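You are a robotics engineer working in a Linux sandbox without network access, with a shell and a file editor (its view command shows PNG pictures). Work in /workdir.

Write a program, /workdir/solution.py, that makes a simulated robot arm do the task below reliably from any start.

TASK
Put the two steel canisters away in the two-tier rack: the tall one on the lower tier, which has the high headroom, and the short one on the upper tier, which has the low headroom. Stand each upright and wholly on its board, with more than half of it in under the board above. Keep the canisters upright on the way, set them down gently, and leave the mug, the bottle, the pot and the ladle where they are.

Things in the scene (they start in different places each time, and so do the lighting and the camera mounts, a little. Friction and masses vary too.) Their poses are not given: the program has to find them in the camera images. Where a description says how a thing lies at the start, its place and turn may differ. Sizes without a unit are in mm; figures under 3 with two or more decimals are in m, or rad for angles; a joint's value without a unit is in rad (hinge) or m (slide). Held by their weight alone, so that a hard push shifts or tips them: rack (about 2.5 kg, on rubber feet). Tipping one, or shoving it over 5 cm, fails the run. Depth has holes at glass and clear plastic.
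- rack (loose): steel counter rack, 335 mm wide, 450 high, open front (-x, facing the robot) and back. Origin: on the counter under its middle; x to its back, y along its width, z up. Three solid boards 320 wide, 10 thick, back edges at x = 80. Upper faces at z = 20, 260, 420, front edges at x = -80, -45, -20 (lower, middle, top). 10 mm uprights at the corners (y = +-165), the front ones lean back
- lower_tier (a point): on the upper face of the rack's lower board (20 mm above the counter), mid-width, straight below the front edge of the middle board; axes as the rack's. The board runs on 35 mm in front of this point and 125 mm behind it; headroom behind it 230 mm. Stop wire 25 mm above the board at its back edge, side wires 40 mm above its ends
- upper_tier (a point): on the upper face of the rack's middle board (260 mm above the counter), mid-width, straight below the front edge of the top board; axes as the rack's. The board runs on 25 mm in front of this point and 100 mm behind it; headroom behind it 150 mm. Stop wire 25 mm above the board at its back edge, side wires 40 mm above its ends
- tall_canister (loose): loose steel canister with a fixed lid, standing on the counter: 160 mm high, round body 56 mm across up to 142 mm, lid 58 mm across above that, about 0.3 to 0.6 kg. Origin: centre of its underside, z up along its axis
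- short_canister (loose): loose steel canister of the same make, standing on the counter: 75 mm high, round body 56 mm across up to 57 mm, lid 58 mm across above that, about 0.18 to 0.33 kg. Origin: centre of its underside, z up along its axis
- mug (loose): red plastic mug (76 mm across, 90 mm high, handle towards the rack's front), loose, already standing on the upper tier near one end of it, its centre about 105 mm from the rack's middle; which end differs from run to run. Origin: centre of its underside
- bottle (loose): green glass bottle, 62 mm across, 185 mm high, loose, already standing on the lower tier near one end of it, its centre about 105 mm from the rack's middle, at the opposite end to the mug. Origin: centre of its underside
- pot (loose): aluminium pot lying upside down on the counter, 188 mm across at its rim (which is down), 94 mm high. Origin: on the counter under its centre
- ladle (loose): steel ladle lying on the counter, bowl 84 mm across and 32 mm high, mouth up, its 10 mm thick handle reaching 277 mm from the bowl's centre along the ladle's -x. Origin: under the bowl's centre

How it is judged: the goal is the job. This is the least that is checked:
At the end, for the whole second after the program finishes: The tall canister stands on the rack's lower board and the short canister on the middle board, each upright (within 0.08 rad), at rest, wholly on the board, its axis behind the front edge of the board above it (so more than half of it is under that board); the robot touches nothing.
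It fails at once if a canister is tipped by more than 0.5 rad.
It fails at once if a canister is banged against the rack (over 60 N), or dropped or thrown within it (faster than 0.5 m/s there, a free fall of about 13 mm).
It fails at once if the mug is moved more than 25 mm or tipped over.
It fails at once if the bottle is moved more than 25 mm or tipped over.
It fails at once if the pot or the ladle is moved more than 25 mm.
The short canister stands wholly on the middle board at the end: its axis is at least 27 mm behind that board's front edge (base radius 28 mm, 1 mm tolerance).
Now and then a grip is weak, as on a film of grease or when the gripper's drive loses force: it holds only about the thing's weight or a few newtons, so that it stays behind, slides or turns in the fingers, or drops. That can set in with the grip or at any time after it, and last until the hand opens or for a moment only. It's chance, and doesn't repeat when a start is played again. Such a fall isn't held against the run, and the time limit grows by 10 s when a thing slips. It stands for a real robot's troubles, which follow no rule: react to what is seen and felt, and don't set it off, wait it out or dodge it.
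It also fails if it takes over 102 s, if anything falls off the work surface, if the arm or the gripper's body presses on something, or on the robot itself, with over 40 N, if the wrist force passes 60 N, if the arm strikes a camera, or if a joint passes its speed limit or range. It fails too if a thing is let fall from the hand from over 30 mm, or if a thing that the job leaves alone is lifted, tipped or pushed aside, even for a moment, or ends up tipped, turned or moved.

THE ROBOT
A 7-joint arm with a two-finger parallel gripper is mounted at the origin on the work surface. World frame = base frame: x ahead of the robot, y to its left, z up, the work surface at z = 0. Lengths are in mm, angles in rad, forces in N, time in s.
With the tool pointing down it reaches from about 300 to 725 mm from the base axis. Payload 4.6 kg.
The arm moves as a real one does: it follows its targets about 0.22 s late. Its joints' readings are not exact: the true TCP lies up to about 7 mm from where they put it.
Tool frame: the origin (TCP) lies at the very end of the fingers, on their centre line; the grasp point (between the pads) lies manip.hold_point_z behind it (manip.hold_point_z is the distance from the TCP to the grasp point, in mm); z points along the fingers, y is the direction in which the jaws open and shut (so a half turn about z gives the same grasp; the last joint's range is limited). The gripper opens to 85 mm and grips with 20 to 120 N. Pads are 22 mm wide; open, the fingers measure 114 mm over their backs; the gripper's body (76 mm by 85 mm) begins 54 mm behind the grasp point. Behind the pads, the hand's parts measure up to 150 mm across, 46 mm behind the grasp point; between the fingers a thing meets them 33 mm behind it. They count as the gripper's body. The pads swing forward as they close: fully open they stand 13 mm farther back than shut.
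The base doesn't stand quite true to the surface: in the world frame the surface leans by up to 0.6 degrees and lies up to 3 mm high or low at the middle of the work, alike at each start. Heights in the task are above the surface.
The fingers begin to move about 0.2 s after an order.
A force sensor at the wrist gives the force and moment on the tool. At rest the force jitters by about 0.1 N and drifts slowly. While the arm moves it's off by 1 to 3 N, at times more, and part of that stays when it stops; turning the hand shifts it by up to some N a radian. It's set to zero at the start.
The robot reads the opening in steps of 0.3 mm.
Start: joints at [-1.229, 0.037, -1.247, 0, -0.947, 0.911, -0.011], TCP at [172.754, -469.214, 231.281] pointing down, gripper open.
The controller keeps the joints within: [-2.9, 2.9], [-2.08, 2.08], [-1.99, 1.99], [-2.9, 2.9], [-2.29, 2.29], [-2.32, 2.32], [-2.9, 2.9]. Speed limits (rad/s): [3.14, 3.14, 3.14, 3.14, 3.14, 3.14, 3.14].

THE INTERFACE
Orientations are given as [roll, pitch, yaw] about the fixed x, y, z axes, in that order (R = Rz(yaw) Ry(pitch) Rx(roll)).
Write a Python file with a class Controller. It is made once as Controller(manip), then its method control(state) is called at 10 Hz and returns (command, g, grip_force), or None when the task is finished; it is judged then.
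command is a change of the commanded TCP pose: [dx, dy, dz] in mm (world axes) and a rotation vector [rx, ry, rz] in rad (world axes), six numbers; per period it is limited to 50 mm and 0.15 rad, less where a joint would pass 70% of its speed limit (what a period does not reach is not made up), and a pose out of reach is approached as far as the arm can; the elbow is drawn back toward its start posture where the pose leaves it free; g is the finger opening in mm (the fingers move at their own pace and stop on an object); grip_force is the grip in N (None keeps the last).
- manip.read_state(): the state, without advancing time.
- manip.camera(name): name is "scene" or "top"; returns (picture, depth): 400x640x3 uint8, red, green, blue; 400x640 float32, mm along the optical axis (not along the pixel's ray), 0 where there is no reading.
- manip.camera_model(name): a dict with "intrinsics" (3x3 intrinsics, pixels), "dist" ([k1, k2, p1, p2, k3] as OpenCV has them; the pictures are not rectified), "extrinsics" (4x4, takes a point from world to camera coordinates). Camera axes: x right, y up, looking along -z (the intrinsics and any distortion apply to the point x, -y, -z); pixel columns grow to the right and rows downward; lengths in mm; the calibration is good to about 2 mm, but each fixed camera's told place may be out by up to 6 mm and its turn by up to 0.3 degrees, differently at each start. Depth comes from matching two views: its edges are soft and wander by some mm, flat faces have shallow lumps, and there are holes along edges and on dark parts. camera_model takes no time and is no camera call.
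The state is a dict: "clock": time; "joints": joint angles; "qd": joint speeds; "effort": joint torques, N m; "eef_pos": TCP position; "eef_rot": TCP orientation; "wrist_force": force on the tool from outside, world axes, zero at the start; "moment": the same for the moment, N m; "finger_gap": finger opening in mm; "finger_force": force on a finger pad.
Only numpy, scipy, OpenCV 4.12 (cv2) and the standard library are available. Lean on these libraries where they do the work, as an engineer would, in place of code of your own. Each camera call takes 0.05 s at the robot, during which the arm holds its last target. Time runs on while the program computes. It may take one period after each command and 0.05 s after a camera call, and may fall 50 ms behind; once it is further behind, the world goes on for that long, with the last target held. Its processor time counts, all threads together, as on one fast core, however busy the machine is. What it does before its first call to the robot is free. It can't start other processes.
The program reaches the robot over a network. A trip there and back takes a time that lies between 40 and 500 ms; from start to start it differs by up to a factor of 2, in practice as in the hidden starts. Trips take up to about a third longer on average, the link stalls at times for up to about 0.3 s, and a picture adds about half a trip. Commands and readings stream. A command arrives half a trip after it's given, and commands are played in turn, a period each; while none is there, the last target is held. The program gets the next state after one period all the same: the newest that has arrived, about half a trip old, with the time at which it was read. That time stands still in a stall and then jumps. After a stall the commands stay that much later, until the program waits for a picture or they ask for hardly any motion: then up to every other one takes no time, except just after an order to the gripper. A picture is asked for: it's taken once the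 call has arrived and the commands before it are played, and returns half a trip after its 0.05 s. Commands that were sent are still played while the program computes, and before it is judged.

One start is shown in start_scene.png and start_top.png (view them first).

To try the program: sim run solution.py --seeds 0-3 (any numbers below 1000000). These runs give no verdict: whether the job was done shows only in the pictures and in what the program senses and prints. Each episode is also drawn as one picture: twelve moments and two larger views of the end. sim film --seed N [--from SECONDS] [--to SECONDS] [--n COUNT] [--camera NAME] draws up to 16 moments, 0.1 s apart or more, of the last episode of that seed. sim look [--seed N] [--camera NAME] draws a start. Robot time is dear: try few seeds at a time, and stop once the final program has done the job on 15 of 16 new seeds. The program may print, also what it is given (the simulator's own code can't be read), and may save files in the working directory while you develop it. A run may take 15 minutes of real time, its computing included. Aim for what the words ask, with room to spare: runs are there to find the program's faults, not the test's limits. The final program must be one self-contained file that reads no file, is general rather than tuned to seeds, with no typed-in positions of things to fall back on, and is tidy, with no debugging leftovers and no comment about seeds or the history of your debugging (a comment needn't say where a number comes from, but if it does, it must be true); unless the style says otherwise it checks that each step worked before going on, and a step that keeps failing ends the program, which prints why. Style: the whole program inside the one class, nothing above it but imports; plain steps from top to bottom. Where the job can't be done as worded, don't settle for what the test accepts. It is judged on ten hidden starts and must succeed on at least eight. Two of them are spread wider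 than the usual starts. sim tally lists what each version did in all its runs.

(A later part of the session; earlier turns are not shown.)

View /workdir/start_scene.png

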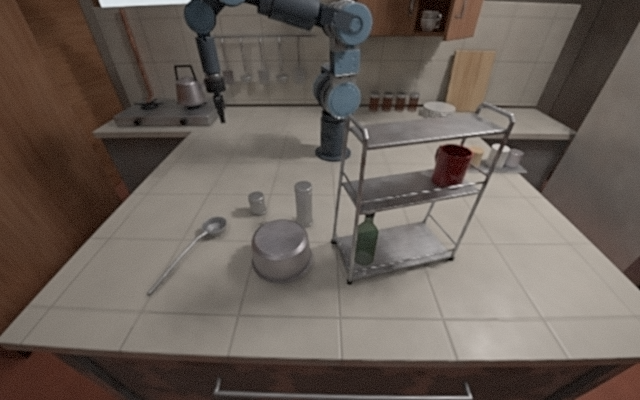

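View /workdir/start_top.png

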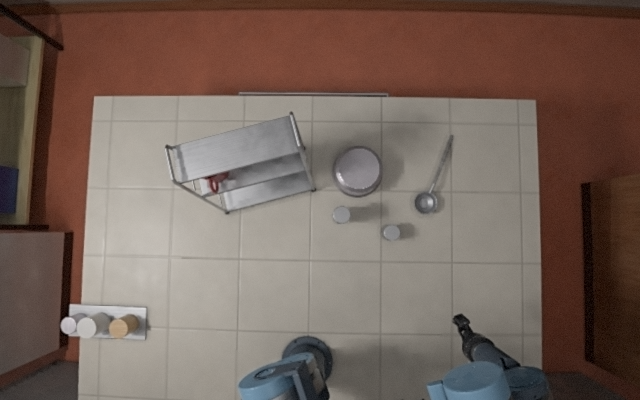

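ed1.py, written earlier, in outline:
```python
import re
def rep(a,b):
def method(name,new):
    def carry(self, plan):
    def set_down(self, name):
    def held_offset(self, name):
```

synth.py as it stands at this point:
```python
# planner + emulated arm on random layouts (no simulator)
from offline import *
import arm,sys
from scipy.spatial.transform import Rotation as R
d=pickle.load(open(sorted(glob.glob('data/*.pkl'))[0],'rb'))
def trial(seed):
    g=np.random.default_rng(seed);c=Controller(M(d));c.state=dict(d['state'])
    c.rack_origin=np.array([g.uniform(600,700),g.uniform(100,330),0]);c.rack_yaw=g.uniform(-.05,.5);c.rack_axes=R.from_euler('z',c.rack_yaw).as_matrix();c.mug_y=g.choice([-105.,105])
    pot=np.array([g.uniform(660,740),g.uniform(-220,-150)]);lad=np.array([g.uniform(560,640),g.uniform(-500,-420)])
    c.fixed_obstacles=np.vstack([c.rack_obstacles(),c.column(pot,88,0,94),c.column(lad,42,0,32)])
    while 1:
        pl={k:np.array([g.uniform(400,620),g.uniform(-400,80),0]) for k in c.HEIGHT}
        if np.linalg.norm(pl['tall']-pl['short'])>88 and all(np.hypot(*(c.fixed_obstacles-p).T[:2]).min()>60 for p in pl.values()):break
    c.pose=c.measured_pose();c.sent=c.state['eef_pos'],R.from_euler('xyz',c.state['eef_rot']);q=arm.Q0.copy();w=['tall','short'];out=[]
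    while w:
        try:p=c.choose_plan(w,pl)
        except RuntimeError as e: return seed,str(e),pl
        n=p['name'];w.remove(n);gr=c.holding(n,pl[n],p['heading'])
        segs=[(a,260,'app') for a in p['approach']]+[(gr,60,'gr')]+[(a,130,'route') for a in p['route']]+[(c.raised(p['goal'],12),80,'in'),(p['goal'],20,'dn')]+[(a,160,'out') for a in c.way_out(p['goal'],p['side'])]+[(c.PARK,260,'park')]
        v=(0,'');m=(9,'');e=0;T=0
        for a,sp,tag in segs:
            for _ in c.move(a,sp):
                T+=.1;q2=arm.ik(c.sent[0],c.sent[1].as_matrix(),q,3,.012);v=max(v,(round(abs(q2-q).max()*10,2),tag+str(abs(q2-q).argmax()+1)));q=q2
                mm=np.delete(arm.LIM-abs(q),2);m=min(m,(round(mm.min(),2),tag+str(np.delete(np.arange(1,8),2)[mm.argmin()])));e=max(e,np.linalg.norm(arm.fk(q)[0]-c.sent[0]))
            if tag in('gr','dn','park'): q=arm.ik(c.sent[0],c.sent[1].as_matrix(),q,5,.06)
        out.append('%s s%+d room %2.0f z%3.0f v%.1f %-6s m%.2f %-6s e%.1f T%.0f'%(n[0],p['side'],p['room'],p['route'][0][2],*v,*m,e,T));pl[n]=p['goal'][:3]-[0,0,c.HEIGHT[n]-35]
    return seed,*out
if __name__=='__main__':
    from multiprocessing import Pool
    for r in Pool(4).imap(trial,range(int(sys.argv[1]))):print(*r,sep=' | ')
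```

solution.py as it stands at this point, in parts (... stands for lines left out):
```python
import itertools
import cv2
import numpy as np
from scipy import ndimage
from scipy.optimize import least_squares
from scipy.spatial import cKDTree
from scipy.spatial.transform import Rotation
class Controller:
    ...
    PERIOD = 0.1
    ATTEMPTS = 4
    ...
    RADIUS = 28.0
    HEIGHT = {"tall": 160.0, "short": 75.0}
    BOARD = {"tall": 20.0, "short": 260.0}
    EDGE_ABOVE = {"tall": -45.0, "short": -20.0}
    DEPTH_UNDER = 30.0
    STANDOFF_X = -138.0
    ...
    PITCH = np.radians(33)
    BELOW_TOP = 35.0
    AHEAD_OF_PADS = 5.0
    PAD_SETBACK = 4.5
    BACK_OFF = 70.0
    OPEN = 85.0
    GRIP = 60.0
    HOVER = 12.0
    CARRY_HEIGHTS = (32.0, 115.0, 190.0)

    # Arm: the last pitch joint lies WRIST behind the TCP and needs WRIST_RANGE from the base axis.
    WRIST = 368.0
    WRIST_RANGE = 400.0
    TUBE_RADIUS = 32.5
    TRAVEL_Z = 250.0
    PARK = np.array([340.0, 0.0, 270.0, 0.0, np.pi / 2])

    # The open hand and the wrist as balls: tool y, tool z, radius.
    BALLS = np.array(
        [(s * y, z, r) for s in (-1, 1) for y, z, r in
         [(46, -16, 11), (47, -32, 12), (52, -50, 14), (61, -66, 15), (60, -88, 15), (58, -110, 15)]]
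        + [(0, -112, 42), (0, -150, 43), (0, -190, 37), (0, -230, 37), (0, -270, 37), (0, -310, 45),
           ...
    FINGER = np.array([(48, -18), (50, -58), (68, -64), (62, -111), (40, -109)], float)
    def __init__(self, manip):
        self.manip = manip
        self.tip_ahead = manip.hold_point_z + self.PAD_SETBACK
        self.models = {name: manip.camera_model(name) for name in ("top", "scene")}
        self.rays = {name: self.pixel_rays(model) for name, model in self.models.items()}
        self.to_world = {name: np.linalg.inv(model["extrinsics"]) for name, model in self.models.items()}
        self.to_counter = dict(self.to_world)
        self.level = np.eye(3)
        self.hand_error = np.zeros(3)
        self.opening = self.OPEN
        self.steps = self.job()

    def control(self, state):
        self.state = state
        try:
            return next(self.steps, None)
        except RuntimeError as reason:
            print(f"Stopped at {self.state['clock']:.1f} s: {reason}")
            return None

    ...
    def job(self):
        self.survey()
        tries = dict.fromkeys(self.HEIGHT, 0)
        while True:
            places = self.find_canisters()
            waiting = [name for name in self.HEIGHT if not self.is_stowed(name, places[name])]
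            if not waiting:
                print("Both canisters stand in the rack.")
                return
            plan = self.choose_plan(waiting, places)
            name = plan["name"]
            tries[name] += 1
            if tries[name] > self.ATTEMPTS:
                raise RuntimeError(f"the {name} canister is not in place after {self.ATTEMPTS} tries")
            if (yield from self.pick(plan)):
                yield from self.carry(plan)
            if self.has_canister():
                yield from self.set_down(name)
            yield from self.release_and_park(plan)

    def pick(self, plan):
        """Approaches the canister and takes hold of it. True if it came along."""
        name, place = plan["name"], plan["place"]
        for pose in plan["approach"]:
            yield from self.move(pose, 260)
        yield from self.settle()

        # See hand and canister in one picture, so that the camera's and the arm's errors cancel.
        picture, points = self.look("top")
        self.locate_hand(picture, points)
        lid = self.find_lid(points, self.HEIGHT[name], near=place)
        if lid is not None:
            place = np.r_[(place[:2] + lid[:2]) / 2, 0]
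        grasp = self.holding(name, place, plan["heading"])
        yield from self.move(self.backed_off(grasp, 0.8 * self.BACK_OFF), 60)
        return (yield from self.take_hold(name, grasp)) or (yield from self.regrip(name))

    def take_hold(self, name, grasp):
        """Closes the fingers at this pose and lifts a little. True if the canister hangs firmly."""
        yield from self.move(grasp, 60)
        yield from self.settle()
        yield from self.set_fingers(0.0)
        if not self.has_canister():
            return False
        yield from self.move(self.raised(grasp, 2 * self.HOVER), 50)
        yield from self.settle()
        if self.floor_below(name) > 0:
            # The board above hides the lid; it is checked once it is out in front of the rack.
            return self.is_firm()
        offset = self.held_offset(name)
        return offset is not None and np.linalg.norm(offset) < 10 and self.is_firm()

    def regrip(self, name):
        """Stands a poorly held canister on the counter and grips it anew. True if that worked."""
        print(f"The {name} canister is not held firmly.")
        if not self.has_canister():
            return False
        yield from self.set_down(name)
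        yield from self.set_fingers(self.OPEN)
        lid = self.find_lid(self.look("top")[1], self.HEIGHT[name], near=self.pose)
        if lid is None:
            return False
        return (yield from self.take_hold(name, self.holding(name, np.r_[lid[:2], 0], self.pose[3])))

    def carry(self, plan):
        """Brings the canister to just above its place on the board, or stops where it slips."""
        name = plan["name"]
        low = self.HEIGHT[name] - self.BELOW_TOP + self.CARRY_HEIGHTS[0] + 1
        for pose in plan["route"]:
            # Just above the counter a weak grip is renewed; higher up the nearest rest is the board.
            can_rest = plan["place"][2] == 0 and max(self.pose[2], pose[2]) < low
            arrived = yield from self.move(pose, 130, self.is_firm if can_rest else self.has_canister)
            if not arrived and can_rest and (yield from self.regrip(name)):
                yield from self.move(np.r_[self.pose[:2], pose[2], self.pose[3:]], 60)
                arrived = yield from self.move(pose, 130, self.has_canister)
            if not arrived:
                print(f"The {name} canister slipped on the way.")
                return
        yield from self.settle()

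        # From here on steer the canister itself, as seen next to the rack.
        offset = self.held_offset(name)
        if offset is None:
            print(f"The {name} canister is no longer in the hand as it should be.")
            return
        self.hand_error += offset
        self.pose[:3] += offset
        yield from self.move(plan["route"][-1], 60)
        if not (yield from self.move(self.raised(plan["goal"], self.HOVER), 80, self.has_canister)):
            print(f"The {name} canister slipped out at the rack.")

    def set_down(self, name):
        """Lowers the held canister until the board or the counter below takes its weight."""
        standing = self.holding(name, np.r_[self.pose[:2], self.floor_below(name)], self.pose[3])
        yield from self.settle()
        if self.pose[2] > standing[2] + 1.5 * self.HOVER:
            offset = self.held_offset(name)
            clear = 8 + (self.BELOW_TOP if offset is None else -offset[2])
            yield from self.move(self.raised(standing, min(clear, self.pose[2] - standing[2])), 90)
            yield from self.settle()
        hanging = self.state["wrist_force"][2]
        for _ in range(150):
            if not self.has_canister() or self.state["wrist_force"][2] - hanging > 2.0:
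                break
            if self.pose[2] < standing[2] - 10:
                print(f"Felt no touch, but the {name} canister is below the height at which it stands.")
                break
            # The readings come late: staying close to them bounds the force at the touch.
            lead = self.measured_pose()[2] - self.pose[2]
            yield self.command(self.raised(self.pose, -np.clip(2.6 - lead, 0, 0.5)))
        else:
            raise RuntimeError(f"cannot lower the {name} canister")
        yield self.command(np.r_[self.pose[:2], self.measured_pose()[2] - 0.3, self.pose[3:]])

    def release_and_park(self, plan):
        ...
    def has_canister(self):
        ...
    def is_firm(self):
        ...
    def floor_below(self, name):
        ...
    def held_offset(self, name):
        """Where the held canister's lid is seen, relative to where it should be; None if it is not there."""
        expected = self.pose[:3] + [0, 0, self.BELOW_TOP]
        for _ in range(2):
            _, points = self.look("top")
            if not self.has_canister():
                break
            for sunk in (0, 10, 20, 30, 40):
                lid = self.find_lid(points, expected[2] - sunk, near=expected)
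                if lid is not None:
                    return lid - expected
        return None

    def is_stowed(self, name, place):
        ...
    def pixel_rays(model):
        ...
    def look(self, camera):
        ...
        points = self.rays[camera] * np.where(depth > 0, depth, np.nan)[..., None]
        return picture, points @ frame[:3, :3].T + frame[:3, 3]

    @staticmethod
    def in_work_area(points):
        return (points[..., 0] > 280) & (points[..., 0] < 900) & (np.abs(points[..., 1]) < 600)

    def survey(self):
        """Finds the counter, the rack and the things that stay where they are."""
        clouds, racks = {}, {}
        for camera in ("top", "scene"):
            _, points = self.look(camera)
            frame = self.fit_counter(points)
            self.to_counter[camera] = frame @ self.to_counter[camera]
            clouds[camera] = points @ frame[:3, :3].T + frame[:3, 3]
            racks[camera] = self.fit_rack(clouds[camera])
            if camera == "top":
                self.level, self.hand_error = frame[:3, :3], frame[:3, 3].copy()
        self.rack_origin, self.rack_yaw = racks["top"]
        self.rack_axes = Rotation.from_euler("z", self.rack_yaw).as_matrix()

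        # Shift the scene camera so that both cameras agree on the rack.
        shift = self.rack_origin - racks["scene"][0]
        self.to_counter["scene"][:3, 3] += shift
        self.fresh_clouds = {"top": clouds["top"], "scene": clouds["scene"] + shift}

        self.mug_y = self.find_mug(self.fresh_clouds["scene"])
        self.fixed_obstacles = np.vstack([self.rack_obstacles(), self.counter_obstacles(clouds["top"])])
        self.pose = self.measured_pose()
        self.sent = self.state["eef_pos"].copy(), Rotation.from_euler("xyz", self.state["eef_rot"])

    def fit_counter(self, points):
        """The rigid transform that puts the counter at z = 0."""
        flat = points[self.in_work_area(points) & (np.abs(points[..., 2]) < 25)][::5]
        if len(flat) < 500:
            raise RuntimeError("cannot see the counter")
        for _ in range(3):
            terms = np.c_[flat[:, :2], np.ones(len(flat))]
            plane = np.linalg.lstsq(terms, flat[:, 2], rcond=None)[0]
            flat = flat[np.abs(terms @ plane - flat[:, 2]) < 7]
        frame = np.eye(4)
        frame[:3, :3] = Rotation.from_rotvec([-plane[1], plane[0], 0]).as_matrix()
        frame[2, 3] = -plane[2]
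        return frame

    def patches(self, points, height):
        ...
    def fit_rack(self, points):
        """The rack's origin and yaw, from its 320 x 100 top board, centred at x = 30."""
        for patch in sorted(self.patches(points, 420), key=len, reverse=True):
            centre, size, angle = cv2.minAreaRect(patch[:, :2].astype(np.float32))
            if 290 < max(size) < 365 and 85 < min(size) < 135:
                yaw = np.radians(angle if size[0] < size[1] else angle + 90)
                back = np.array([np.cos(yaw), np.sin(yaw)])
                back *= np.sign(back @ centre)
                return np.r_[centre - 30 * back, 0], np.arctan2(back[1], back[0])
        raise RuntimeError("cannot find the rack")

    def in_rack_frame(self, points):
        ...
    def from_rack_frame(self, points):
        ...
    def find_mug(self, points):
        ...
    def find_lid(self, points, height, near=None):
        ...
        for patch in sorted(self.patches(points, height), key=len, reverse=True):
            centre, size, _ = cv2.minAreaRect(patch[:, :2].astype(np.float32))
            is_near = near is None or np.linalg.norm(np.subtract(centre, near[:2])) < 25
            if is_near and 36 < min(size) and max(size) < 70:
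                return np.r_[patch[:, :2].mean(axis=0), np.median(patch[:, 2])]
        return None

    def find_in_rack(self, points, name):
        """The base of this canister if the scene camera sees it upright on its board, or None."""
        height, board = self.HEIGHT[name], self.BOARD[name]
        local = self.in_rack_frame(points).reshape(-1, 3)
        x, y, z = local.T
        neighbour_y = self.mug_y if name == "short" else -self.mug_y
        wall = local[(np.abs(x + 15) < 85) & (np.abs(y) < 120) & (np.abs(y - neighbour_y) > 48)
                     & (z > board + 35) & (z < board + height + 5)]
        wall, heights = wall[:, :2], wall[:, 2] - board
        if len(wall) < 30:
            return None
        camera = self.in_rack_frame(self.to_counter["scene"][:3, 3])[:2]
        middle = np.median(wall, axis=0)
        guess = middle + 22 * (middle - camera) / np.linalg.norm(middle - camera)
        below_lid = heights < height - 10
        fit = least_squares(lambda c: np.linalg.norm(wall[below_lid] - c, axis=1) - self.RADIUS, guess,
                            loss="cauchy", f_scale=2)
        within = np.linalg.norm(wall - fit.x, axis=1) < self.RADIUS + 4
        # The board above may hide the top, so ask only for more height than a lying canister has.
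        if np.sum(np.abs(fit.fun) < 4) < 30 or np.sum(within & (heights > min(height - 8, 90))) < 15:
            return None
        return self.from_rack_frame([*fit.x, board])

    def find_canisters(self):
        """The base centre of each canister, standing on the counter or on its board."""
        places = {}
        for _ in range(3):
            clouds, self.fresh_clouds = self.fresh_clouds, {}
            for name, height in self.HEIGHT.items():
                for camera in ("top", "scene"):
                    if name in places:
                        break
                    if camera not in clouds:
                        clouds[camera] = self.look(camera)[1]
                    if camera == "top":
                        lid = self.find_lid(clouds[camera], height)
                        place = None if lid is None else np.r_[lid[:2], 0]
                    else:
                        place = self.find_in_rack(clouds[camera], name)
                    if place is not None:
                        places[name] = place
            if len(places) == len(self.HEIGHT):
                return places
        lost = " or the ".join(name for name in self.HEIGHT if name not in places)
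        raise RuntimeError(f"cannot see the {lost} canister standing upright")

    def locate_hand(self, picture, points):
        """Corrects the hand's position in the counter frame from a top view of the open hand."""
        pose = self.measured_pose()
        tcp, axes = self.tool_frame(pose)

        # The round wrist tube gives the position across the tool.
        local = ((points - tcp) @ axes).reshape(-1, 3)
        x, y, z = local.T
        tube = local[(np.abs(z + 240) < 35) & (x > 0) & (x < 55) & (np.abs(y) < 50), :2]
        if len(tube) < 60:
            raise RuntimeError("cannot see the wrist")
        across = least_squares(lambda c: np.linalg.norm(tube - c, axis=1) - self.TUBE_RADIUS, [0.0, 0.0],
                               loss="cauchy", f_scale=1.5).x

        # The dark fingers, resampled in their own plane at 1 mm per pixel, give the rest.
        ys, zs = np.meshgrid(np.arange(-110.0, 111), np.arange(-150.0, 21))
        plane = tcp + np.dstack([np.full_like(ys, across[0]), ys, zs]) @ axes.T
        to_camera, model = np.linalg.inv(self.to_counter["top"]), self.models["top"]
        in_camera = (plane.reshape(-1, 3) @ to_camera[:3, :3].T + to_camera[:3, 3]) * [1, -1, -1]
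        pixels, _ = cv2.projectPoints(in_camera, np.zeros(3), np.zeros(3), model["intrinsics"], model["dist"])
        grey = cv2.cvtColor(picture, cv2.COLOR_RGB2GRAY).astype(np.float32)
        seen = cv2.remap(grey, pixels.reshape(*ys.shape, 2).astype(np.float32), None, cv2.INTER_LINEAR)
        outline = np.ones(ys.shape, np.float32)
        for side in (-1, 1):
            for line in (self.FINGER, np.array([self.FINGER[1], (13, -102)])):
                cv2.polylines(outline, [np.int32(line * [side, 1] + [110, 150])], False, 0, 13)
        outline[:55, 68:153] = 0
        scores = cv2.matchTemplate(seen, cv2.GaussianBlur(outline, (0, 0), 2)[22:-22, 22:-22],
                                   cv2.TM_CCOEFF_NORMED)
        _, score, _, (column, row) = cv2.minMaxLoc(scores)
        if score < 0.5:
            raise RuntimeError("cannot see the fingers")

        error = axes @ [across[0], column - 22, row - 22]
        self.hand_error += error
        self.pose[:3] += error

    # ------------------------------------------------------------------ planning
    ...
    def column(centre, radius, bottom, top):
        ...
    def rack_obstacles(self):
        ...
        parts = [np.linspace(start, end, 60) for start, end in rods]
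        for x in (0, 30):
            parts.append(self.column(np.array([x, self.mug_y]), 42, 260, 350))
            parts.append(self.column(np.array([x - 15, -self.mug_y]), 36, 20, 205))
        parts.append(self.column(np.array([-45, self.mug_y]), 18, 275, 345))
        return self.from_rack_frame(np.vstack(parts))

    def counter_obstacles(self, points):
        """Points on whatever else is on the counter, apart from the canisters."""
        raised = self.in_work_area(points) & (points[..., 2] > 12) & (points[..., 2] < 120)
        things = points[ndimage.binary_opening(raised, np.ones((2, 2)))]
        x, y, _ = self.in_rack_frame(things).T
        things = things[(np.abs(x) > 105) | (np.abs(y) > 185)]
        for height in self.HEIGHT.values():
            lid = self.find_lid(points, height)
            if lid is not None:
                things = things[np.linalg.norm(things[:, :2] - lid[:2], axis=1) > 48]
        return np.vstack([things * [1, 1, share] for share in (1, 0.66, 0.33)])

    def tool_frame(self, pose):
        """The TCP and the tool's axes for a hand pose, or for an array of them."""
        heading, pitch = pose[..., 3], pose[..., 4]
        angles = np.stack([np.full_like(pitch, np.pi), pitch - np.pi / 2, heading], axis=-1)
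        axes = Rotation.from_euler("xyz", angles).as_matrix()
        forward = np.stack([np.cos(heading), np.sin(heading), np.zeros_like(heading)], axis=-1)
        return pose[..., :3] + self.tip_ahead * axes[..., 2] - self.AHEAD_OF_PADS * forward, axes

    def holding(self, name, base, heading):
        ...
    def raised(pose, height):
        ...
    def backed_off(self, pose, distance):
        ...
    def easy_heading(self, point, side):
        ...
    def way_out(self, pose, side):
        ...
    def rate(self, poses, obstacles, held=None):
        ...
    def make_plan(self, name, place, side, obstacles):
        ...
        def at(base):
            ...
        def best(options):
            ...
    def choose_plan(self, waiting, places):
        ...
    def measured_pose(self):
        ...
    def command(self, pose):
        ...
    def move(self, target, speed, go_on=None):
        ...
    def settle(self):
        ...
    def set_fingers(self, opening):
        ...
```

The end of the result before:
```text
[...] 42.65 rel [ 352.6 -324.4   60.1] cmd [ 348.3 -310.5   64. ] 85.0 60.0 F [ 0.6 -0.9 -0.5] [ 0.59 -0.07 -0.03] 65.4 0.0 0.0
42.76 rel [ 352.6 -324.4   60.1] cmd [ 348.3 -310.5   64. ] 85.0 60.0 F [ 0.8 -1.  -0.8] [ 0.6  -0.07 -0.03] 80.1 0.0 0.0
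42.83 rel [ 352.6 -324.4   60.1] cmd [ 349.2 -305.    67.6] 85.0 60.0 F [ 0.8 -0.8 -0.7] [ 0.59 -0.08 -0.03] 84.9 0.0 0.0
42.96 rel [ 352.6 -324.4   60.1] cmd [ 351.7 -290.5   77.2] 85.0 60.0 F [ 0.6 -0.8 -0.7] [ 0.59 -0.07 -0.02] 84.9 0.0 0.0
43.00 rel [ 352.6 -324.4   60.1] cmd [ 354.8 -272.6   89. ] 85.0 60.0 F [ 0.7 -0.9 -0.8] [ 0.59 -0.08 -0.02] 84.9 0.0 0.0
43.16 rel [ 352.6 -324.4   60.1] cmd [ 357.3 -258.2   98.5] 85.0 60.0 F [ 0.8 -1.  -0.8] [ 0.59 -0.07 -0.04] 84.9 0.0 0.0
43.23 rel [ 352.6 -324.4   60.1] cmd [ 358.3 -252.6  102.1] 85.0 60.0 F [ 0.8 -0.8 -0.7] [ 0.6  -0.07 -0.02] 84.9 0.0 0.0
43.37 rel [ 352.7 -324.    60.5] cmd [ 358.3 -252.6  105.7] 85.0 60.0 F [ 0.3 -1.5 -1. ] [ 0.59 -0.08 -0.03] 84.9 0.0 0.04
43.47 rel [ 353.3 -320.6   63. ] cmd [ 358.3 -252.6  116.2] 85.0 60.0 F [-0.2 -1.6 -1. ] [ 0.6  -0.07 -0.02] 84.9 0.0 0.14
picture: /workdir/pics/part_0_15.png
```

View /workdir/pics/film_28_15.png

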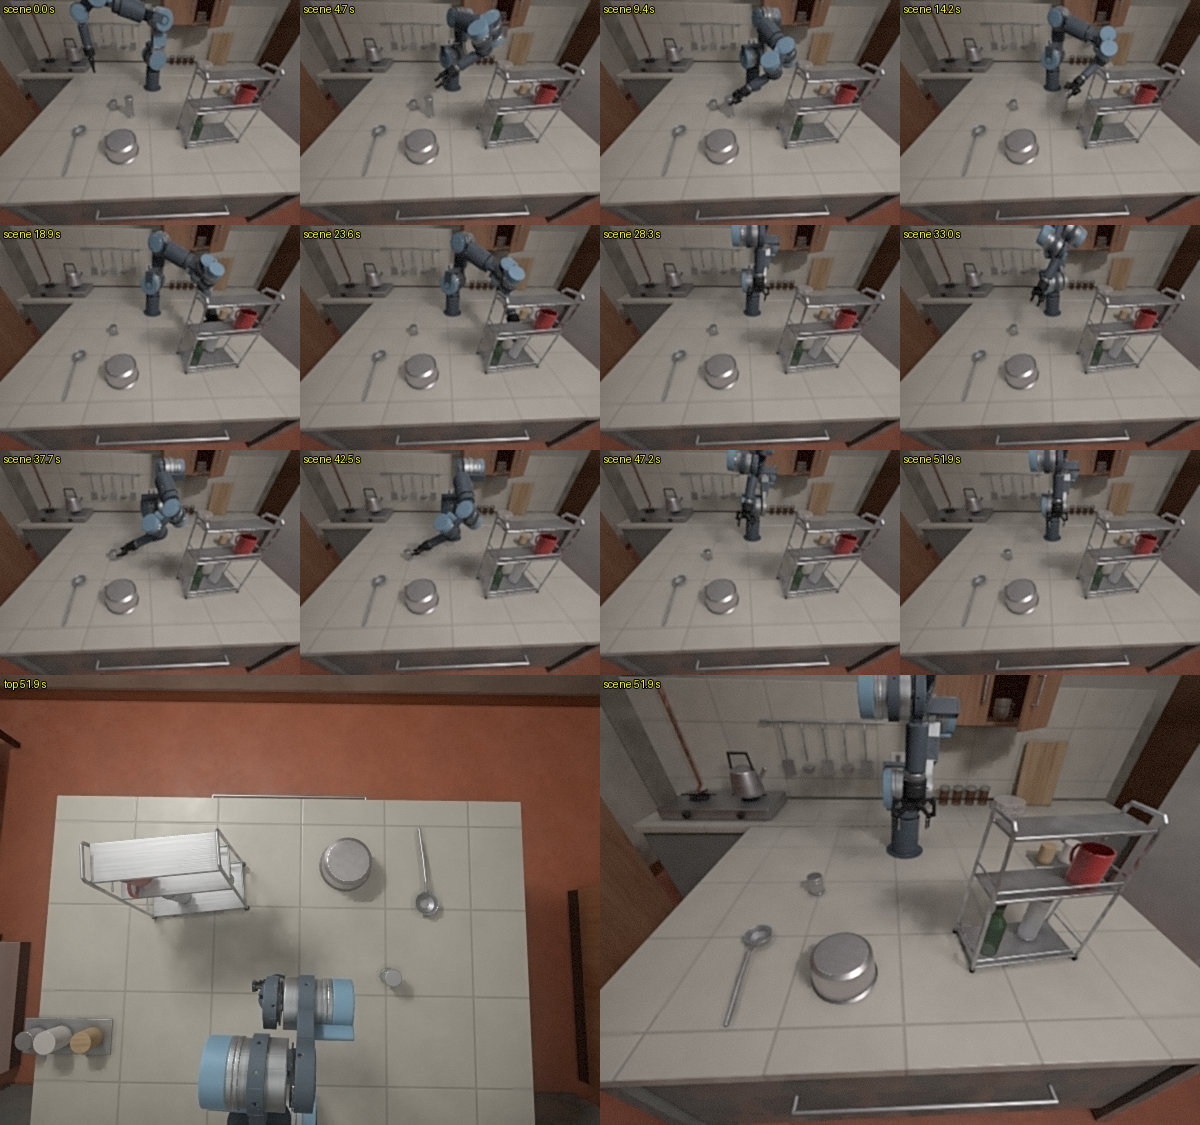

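```bash
cd /workdir; cat > replay.py <<'E'
import pickle,sys,glob,numpy as np,cv2
from solution import Controller
class M:
    hold_point_z=18.7
    def __init__(s,f): s.log,s.pics,s.mod=pickle.load(open(f,'rb'));s.i=0
    def camera_model(s,c):return s.mod[c]
    def camera(s,c):s.i+=1;return s.pics[s.i-1][1]
    def read_state(s):return s.pics[s.i-1][2]
if __name__=='__main__':
  ims=[]
  for f in sorted(glob.glob('log/r_*.pkl')):
    m=M(f);c=Controller(m);c.state=m.log[0][0];c.survey();top=c.fresh_clouds['top'];pl=c.find_canisters()
    o=c.fixed_obstacles;im=np.full((330,400,3),255,np.uint8)
    for p in o[np.argsort(o[:,2])]: cv2.circle(im,(int(170-p[1]/3),int(330-p[0]/3)),1,(int(min(p[2]*2,255)),0,255-int(min(p[2]*2,255))),-1)
    for k,p in pl.items(): cv2.circle(im,(int(170-p[1]/3),int(330-p[0]/3)),10,(0,160,0),1+(k=='tall')*2)
    cv2.putText(im,f[4:],(5,320),0,.5,0);cv2.rectangle(im,(0,0),(399,329),0);ims.append(im);print(f,c.rack_yaw.round(2),[p[:2].round().tolist() for p in pl.values()])
  ims+=[ims[0]*0]*(-len(ims)%5)
  cv2.imwrite('d.png',np.vstack([np.hstack(ims[i:i+5]) for i in range(0,len(ims),5)]))
E
python3 replay.py
```

View /workdir/d.png

```text
log/r_595_150.pkl 0.15 [[520.0, -209.0], [404.0, -191.0]]
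log/r_602_228.pkl 0.17 [[464.0, -13.0], [366.0, -232.0]]
log/r_613_235.pkl 0.34 [[418.0, -38.0], [365.0, -284.0]]
log/r_619_289.pkl 0.09 [[434.0, -204.0], [361.0, -331.0]]
log/r_624_304.pkl 0.18 [[467.0, -289.0], [476.0, -100.0]]
log/r_628_315.pkl 0.12 [[427.0, -180.0], [347.0, -311.0]]
log/r_631_155.pkl 0.22 [[514.0, 37.0], [472.0, -330.0]]
log/r_647_226.pkl 0.38 [[491.0, -185.0], [524.0, -15.0]]
log/r_648_226.pkl 0.38 [[491.0, -184.0], [522.0, -12.0]]
log/r_656_224.pkl 0.17 [[548.0, -178.0], [585.0, -269.0]]
log/r_663_267.pkl 0.12 [[591.0, -63.0], [491.0, -365.0]]
log/r_663_83.pkl 0.14 [[404.0, -137.0], [501.0, -381.0]]
log/r_667_257.pkl 0.13 [[526.0, -120.0], [586.0, -258.0]]
log/r_670_128.pkl 0.11 [[452.0, -121.0], [443.0, -314.0]]
log/r_671_210.pkl 0.27 [[516.0, -319.0], [532.0, -149.0]]
log/r_693_128.pkl 0.36 [[445.0, -184.0], [568.0, -42.0]]
log/r_703_94.pkl 0.35 [[606.0, -108.0], [450.0, -221.0]]
log/r_709_92.pkl 0.2 [[563.0, 12.0], [491.0, -298.0]]
```

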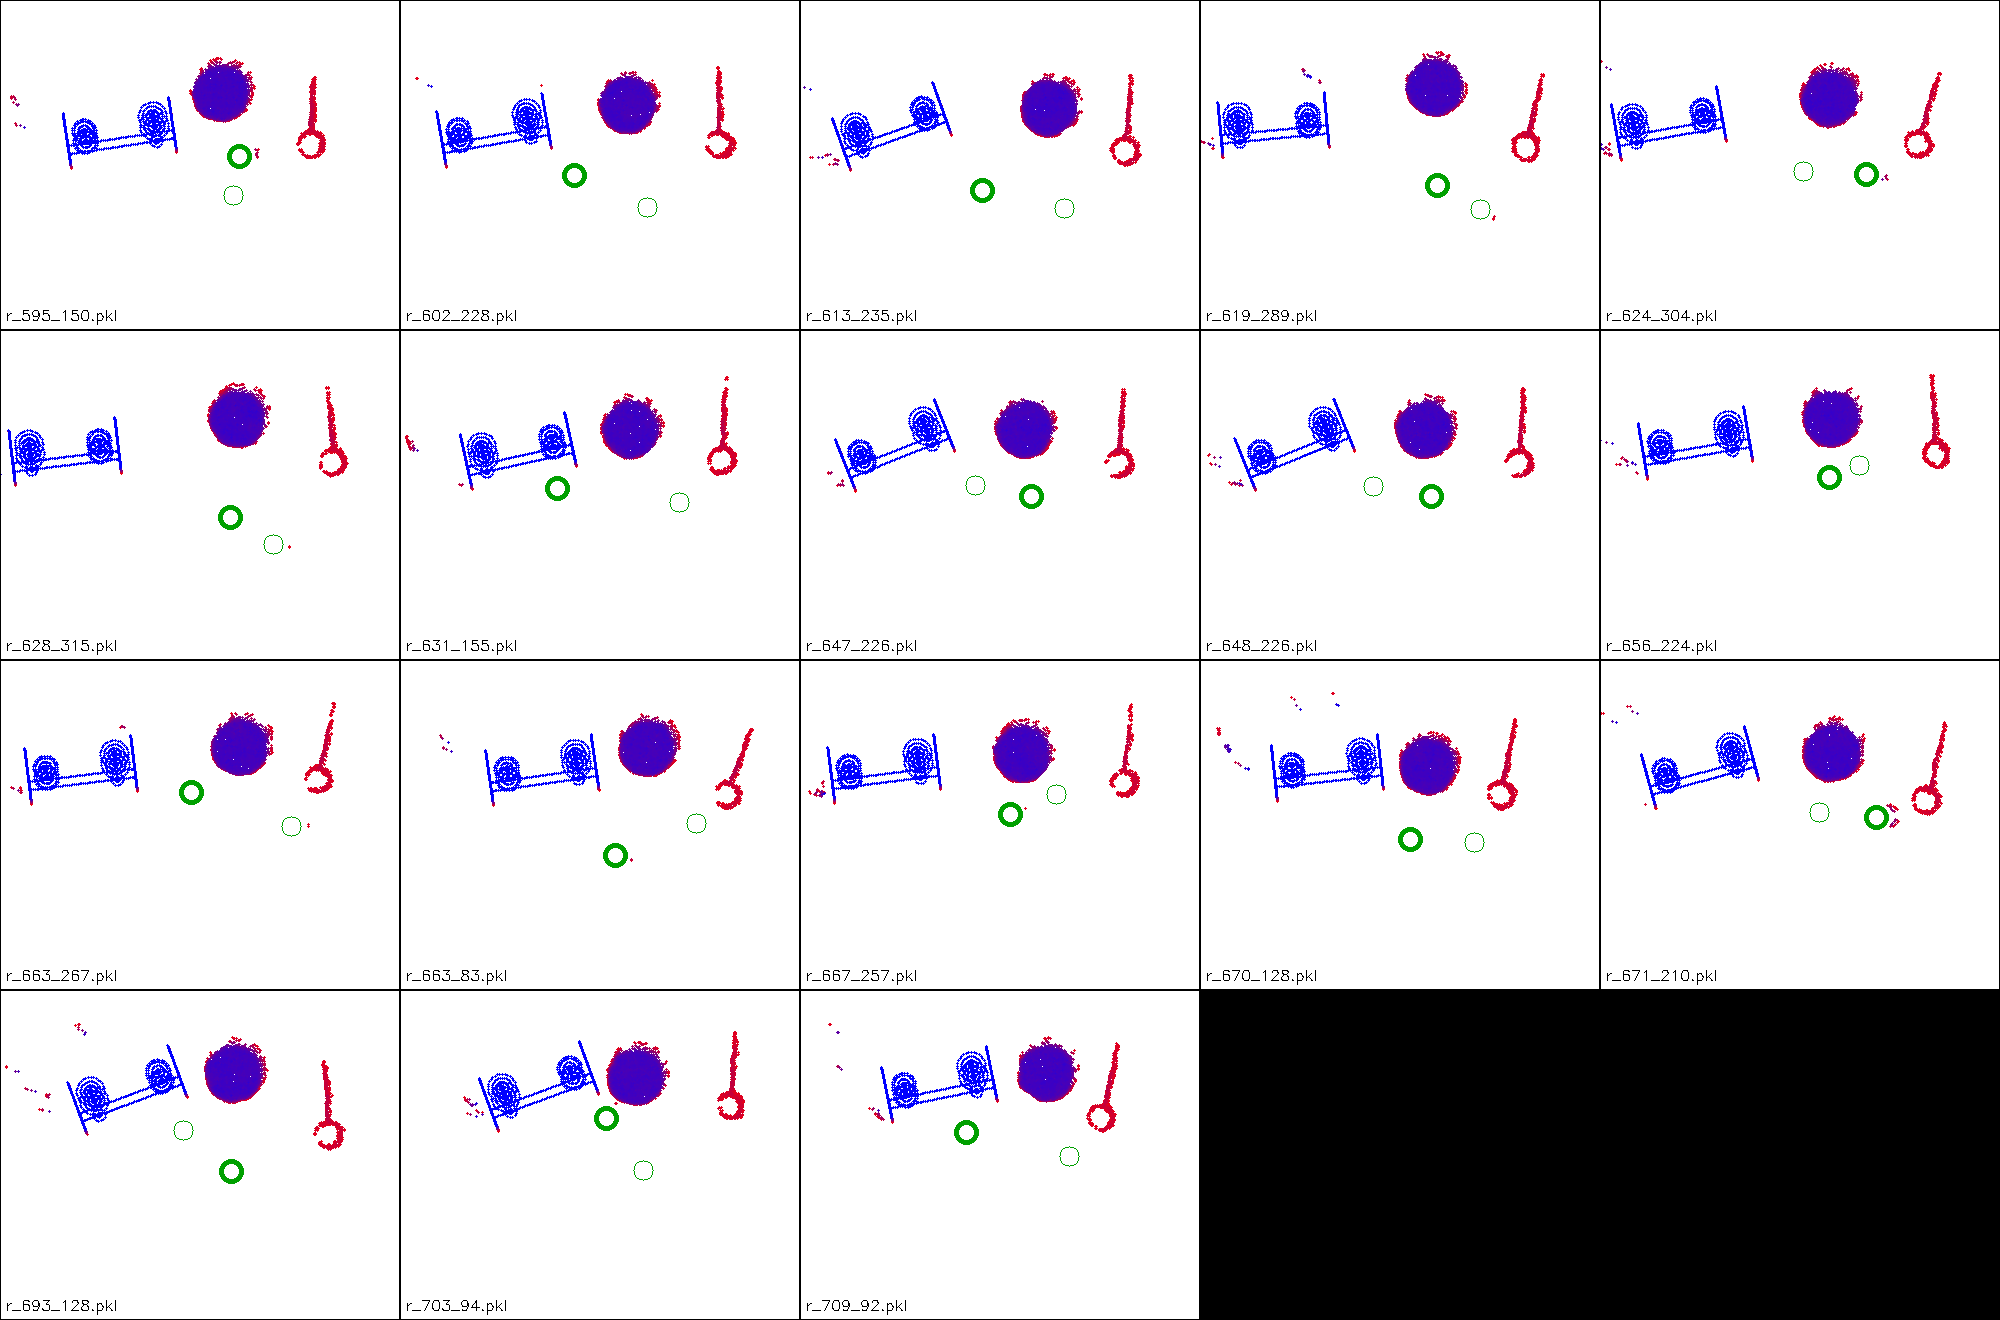

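```bash
cd /workdir; cat > ed4.py <<'E'
from ed1 import *
import ed1
rep('''        self.survey()
        tries = dict.fromkeys(self.HEIGHT, 0)
        while True:
            places = self.find_canisters()
''','''        self.survey()
        aside = self.raised(self.pose, 30)
        tries = dict.fromkeys(self.HEIGHT, 0)
        while True:
            places = self.find_canisters()
            if len(places) < 2:
                # The parked arm may be hiding one.
                yield from self.move(aside, 260)
                yield from self.settle()
                places = self.find_canisters()
            for name in self.HEIGHT:
                if name not in places:
                    raise RuntimeError(f"cannot see the {name} canister standing upright")
''')
method('find_canisters','''
    def find_canisters(self):
        """The base centre of each canister that is seen standing on the counter or on its board."""
        places = {}
        for camera in ("top", "scene", "top", "scene"):
            missing = [name for name in self.HEIGHT if name not in places]
            if not missing:
                break
            _, points = self.look(camera)
            for name in missing:
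                place = self.find_on_counter(points, name) if camera == "top" else self.find_in_rack(points, name)
                if place is not None:
                    places[name] = place
        return places
''')
rep('''    def find_in_rack(''','''    def find_on_counter(self, points, name, near=None):
        """The base of this canister if the top camera sees it upright on the counter, or None."""
        lid = self.find_lid(points, self.HEIGHT[name], near)
        return None if lid is None else np.r_[lid[:2], 0]

    def find_in_rack(''')
rep('''        picture, points = self.look("top")
        self.locate_hand(picture, points)
        lid = self.find_lid(points, self.HEIGHT[name], near=place)
        if lid is not None:
            place = np.r_[(place[:2] + lid[:2]) / 2, 0]
''','''        for _ in range(3):
            picture, points = self.look("top")
            if self.locate_hand(picture, points):
                break
        else:
            raise RuntimeError("cannot see the hand")
        seen = self.find_on_counter(points, name, near=place)
        if seen is not None:
            place = (place + seen) / 2
''')
rep('''        lid = self.find_lid(self.look("top")[1], self.HEIGHT[name], near=self.pose)
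        if lid is None:
            return False
        return (yield from self.take_hold(name, self.holding(name, np.r_[lid[:2], 0], self.pose[3])))
''','''        place = self.find_on_counter(self.look("top")[1], name, near=self.pose)
        if place is None:
            return False
        return (yield from self.take_hold(name, self.holding(name, place, self.pose[3])))
''')
rep('''from a top view of the open hand."""''','''from a top view. True if it was seen."""''')
rep('''            raise RuntimeError("cannot see the wrist")''','''            return False''')
rep('''            raise RuntimeError("cannot see the fingers")''','''            return False''')
rep('''        self.hand_error += error
        self.pose[:3] += error
''','''        self.hand_error += error
        self.pose[:3] += error
        return True
''')
rep('''        self.hand_error += offset
        self.pose[:3] += offset
        yield from self.move(plan["route"][-1], 60)
        if not (yield from self.move(self.raised(plan["goal"], self.HOVER), 80, self.has_canister)):
''','''        correction = np.r_[-offset, 0, 0]
        yield from self.move(plan["route"][-1] + correction, 60)
        if not (yield from self.move(self.raised(plan["goal"], self.HOVER) + correction, 80, self.has_canister)):
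''')
rep("if self.pose[2] > standing[2] + 1.5 * self.HOVER:","if self.pose[2] > standing[2] + 20:")
rep('''        return (points[..., 0] > 280) & (points[..., 0] < 900) & (np.abs(points[..., 1]) < 600)''',
'''        return (points[..., 0] > 180) & (points[..., 0] < 900) & (np.abs(points[..., 1]) < 600)''')
rep("PARK = np.array([340.0, 0.0, 270.0, 0.0, np.pi / 2])","PARK = np.array([330.0, 90.0, 270.0, 0.25, np.pi / 2])")
method('survey','''
    def survey(self):
        """Finds the counter, the rack and the things that stay where they are."""
        frame, top_points, (self.rack_origin, yaw) = self.find_counter_and_rack("top")
        self.level, self.hand_error = frame[:3, :3], frame[:3, 3].copy()
        self.rack_axes = Rotation.from_euler("z", yaw).as_matrix()

        # Shift the scene camera so that both cameras agree on the rack.
        _, scene_points, (origin, _) = self.find_counter_and_rack("scene")
        shift = self.rack_origin - origin
        self.to_counter["scene"][:3, 3] += shift

        self.mug_y = self.find_mug(scene_points + shift)
        self.fixed_obstacles = np.vstack([self.rack_obstacles(), self.counter_obstacles(top_points)])
        self.pose = self.measured_pose()
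        self.sent = self.state["eef_pos"].copy(), Rotation.from_euler("xyz", self.state["eef_rot"])

    def find_counter_and_rack(self, camera):
        """Levels this camera's frame; returns that transform, the levelled points and the rack."""
        for _ in range(3):
            _, points = self.look(camera)
            frame = self.fit_counter(points)
            points = points @ frame[:3, :3].T + frame[:3, 3]
            rack = self.fit_rack(points)
            if rack is not None:
                self.to_counter[camera] = frame @ self.to_counter[camera]
                return frame, points, rack
        raise RuntimeError(f"cannot find the rack with the {camera} camera")
''')
rep('''        raise RuntimeError("cannot find the rack")''','''        return None''')
rep('''centred at x = 30."""''','''centred at x = 30; or None."""''')
rep('''        self.to_world = {name: np.linalg.inv(model["extrinsics"]) for name, model in self.models.items()}
        self.to_counter = dict(self.to_world)
        self.level = np.eye(3)
        self.hand_error = np.zeros(3)
''','''        self.to_counter = {name: np.linalg.inv(model["extrinsics"]) for name, model in self.models.items()}
''')
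method('counter_obstacles','''
    def counter_obstacles(self, points):
        """Points on whatever is on the counter besides the rack and the canisters."""
        x, y, z = self.in_rack_frame(points).transpose(2, 0, 1)
        known = (z > 120) | ((np.abs(x) < 90) & (np.abs(y) < 170))
        for name in self.HEIGHT:
            place = self.find_on_counter(points, name)
            if place is not None:
                known |= np.linalg.norm(points[..., :2] - place[:2], axis=2) < 32

        # Depth edges trail stray points: leave a rim round what is known, and drop specks.
        mask = self.in_work_area(points) & (z > 12) & ~ndimage.binary_dilation(known, iterations=3)
        labels, _ = ndimage.label(mask, np.ones((3, 3)))
        things = points[mask & (np.bincount(labels.ravel())[labels] > 60)]
        return np.vstack([things * [1, 1, share] for share in (1, 0.66, 0.33)])
''')
open('solution.py','w').write(ed1.s)
E
python3 ed4.py
sed -i 's/def camera(s,c):s.i+=1;return s.pics\[s.i-1\]\[1\]/def camera(s,c):s.i=1 if c=="top" else 2;return s.pics[s.i-1][1]/; s/top=c.fresh_clouds\[.top.\];//; s/c.rack_yaw.round(2),//' replay.py; python3 replay.py >/dev/null
sed -i 's/e=s.hand_error.copy();_C.locate_hand(s,\*a);s.P(.hand.,s.hand_error-e,s.hand_error)/e=s.hand_error.copy();r=_C.locate_hand(s,*a);s.P("hand",r,s.hand_error-e,s.hand_error);return r/; s/for k in s.HEIGHT\],.mug/for k in s.HEIGHT if k in r],'"'"'mug/' devtail.py
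sed -i 's/c.state=dict(d\[.state.\])$/c.state=dict(d["state"]);c.level=np.eye(3);c.hand_error=np.zeros(3)/; s/g.uniform(400,620),g.uniform(-400,80)/g.uniform(320,620),g.uniform(-420,80)/; s/>88 and all/>88 and all(np.hypot(*p[:2])>380 and (c.in_rack_frame(p)[0]<-120 or c.in_rack_frame(p)[1]<-210) for p in pl.values()) and all/; s/g.uniform(600,700),g.uniform(100,330)/g.uniform(570,730),g.uniform(60,350)/' synth.py
OMP_NUM_THREADS=1 python3 synth.py 120 > s.txt; grep -E "no clear|v2\.[2-9]|v3|room +[0-9] |m0\.[0-2]" s.txt; grep -c z240 s.txt
```

View /workdir/d.png

```text
5 | t s-1 room 27 z157 v2.2 app1   m0.71 app5   e0.8 T13 | s s+1 room 25 z 72 v1.6 app7   m0.74 gr7    e1.5 T14
10 | t s+1 room  4 z240 v1.5 park7  m0.83 gr7    e0.8 T15 | s s+1 room 32 z 72 v1.6 app7   m0.73 gr7    e0.4 T12
15 | t s-1 room 27 z157 v2.2 app1   m0.72 app5   e1.9 T13 | s s-1 room 32 z 72 v1.4 app7   m0.70 gr7    e1.0 T15
27 | t s-1 room 28 z157 v2.2 app1   m0.67 app5   e1.7 T13 | s s-1 room 25 z 72 v1.2 park7  m0.66 route7 e1.3 T17
29 | t s-1 room  4 z157 v1.7 app7   m0.56 route7 e0.5 T15 | s s+1 room 14 z 72 v1.7 app7   m0.62 route7 e0.9 T15
34 | no clear way to move the short canister | {'tall': array([559.4502988 , 266.83695153,  20.        ]), 'short': array([580.54582765,  79.7508696 ,   0.        ])}
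53 | no clear way to move the tall canister | {'tall': array([587.00613623, -18.11728755,   0.        ]), 'short': array([581.6931676 , 269.80144876, 260.        ])}
63 | t s-1 room 28 z157 v2.2 app1   m0.69 app5   e0.6 T14 | s s-1 room 32 z 72 v1.2 app7   m0.63 route7 e1.6 T17
75 | t s+1 room 23 z157 v1.7 park7  m0.84 route7 e0.8 T14 | s s-1 room 18 z 72 v2.6 app7   m0.18 app5   e1.6 T17
78 | no clear way to move the short canister | {'tall': array([632.90661615, 278.13359558,  20.        ]), 'short': array([ 575.07161469, -295.86998569,    0.        ])}
82 | t s-1 room 28 z157 v2.5 out5   m0.86 route7 e1.4 T15 | s s-1 room 31 z 72 v1.2 app7   m0.68 gr7    e2.3 T17
94 | t s-1 room 25 z157 v2.2 app1   m0.65 app5   e0.0 T13 | s s-1 room 30 z 72 v1.4 app7   m0.61 gr7    e1.3 T15
100 | t s-1 room 27 z157 v1.6 app7   m0.82 app5   e1.8 T14 | s s-1 room  9 z155 v2.3 app7   m0.39 app5   e3.1 T17
113 | s s-1 room 26 z 72 v1.8 app1   m0.52 gr7    e0.5 T15 | t s+1 room  8 z157 v1.8 app1   m0.66 route7 e0.8 T15
118 | t s-1 room 28 z240 v2.4 out5   m0.93 gr7    e1.2 T16 | s s-1 room 31 z 72 v1.3 app7   m0.62 gr7    e2.3 T16
13
```

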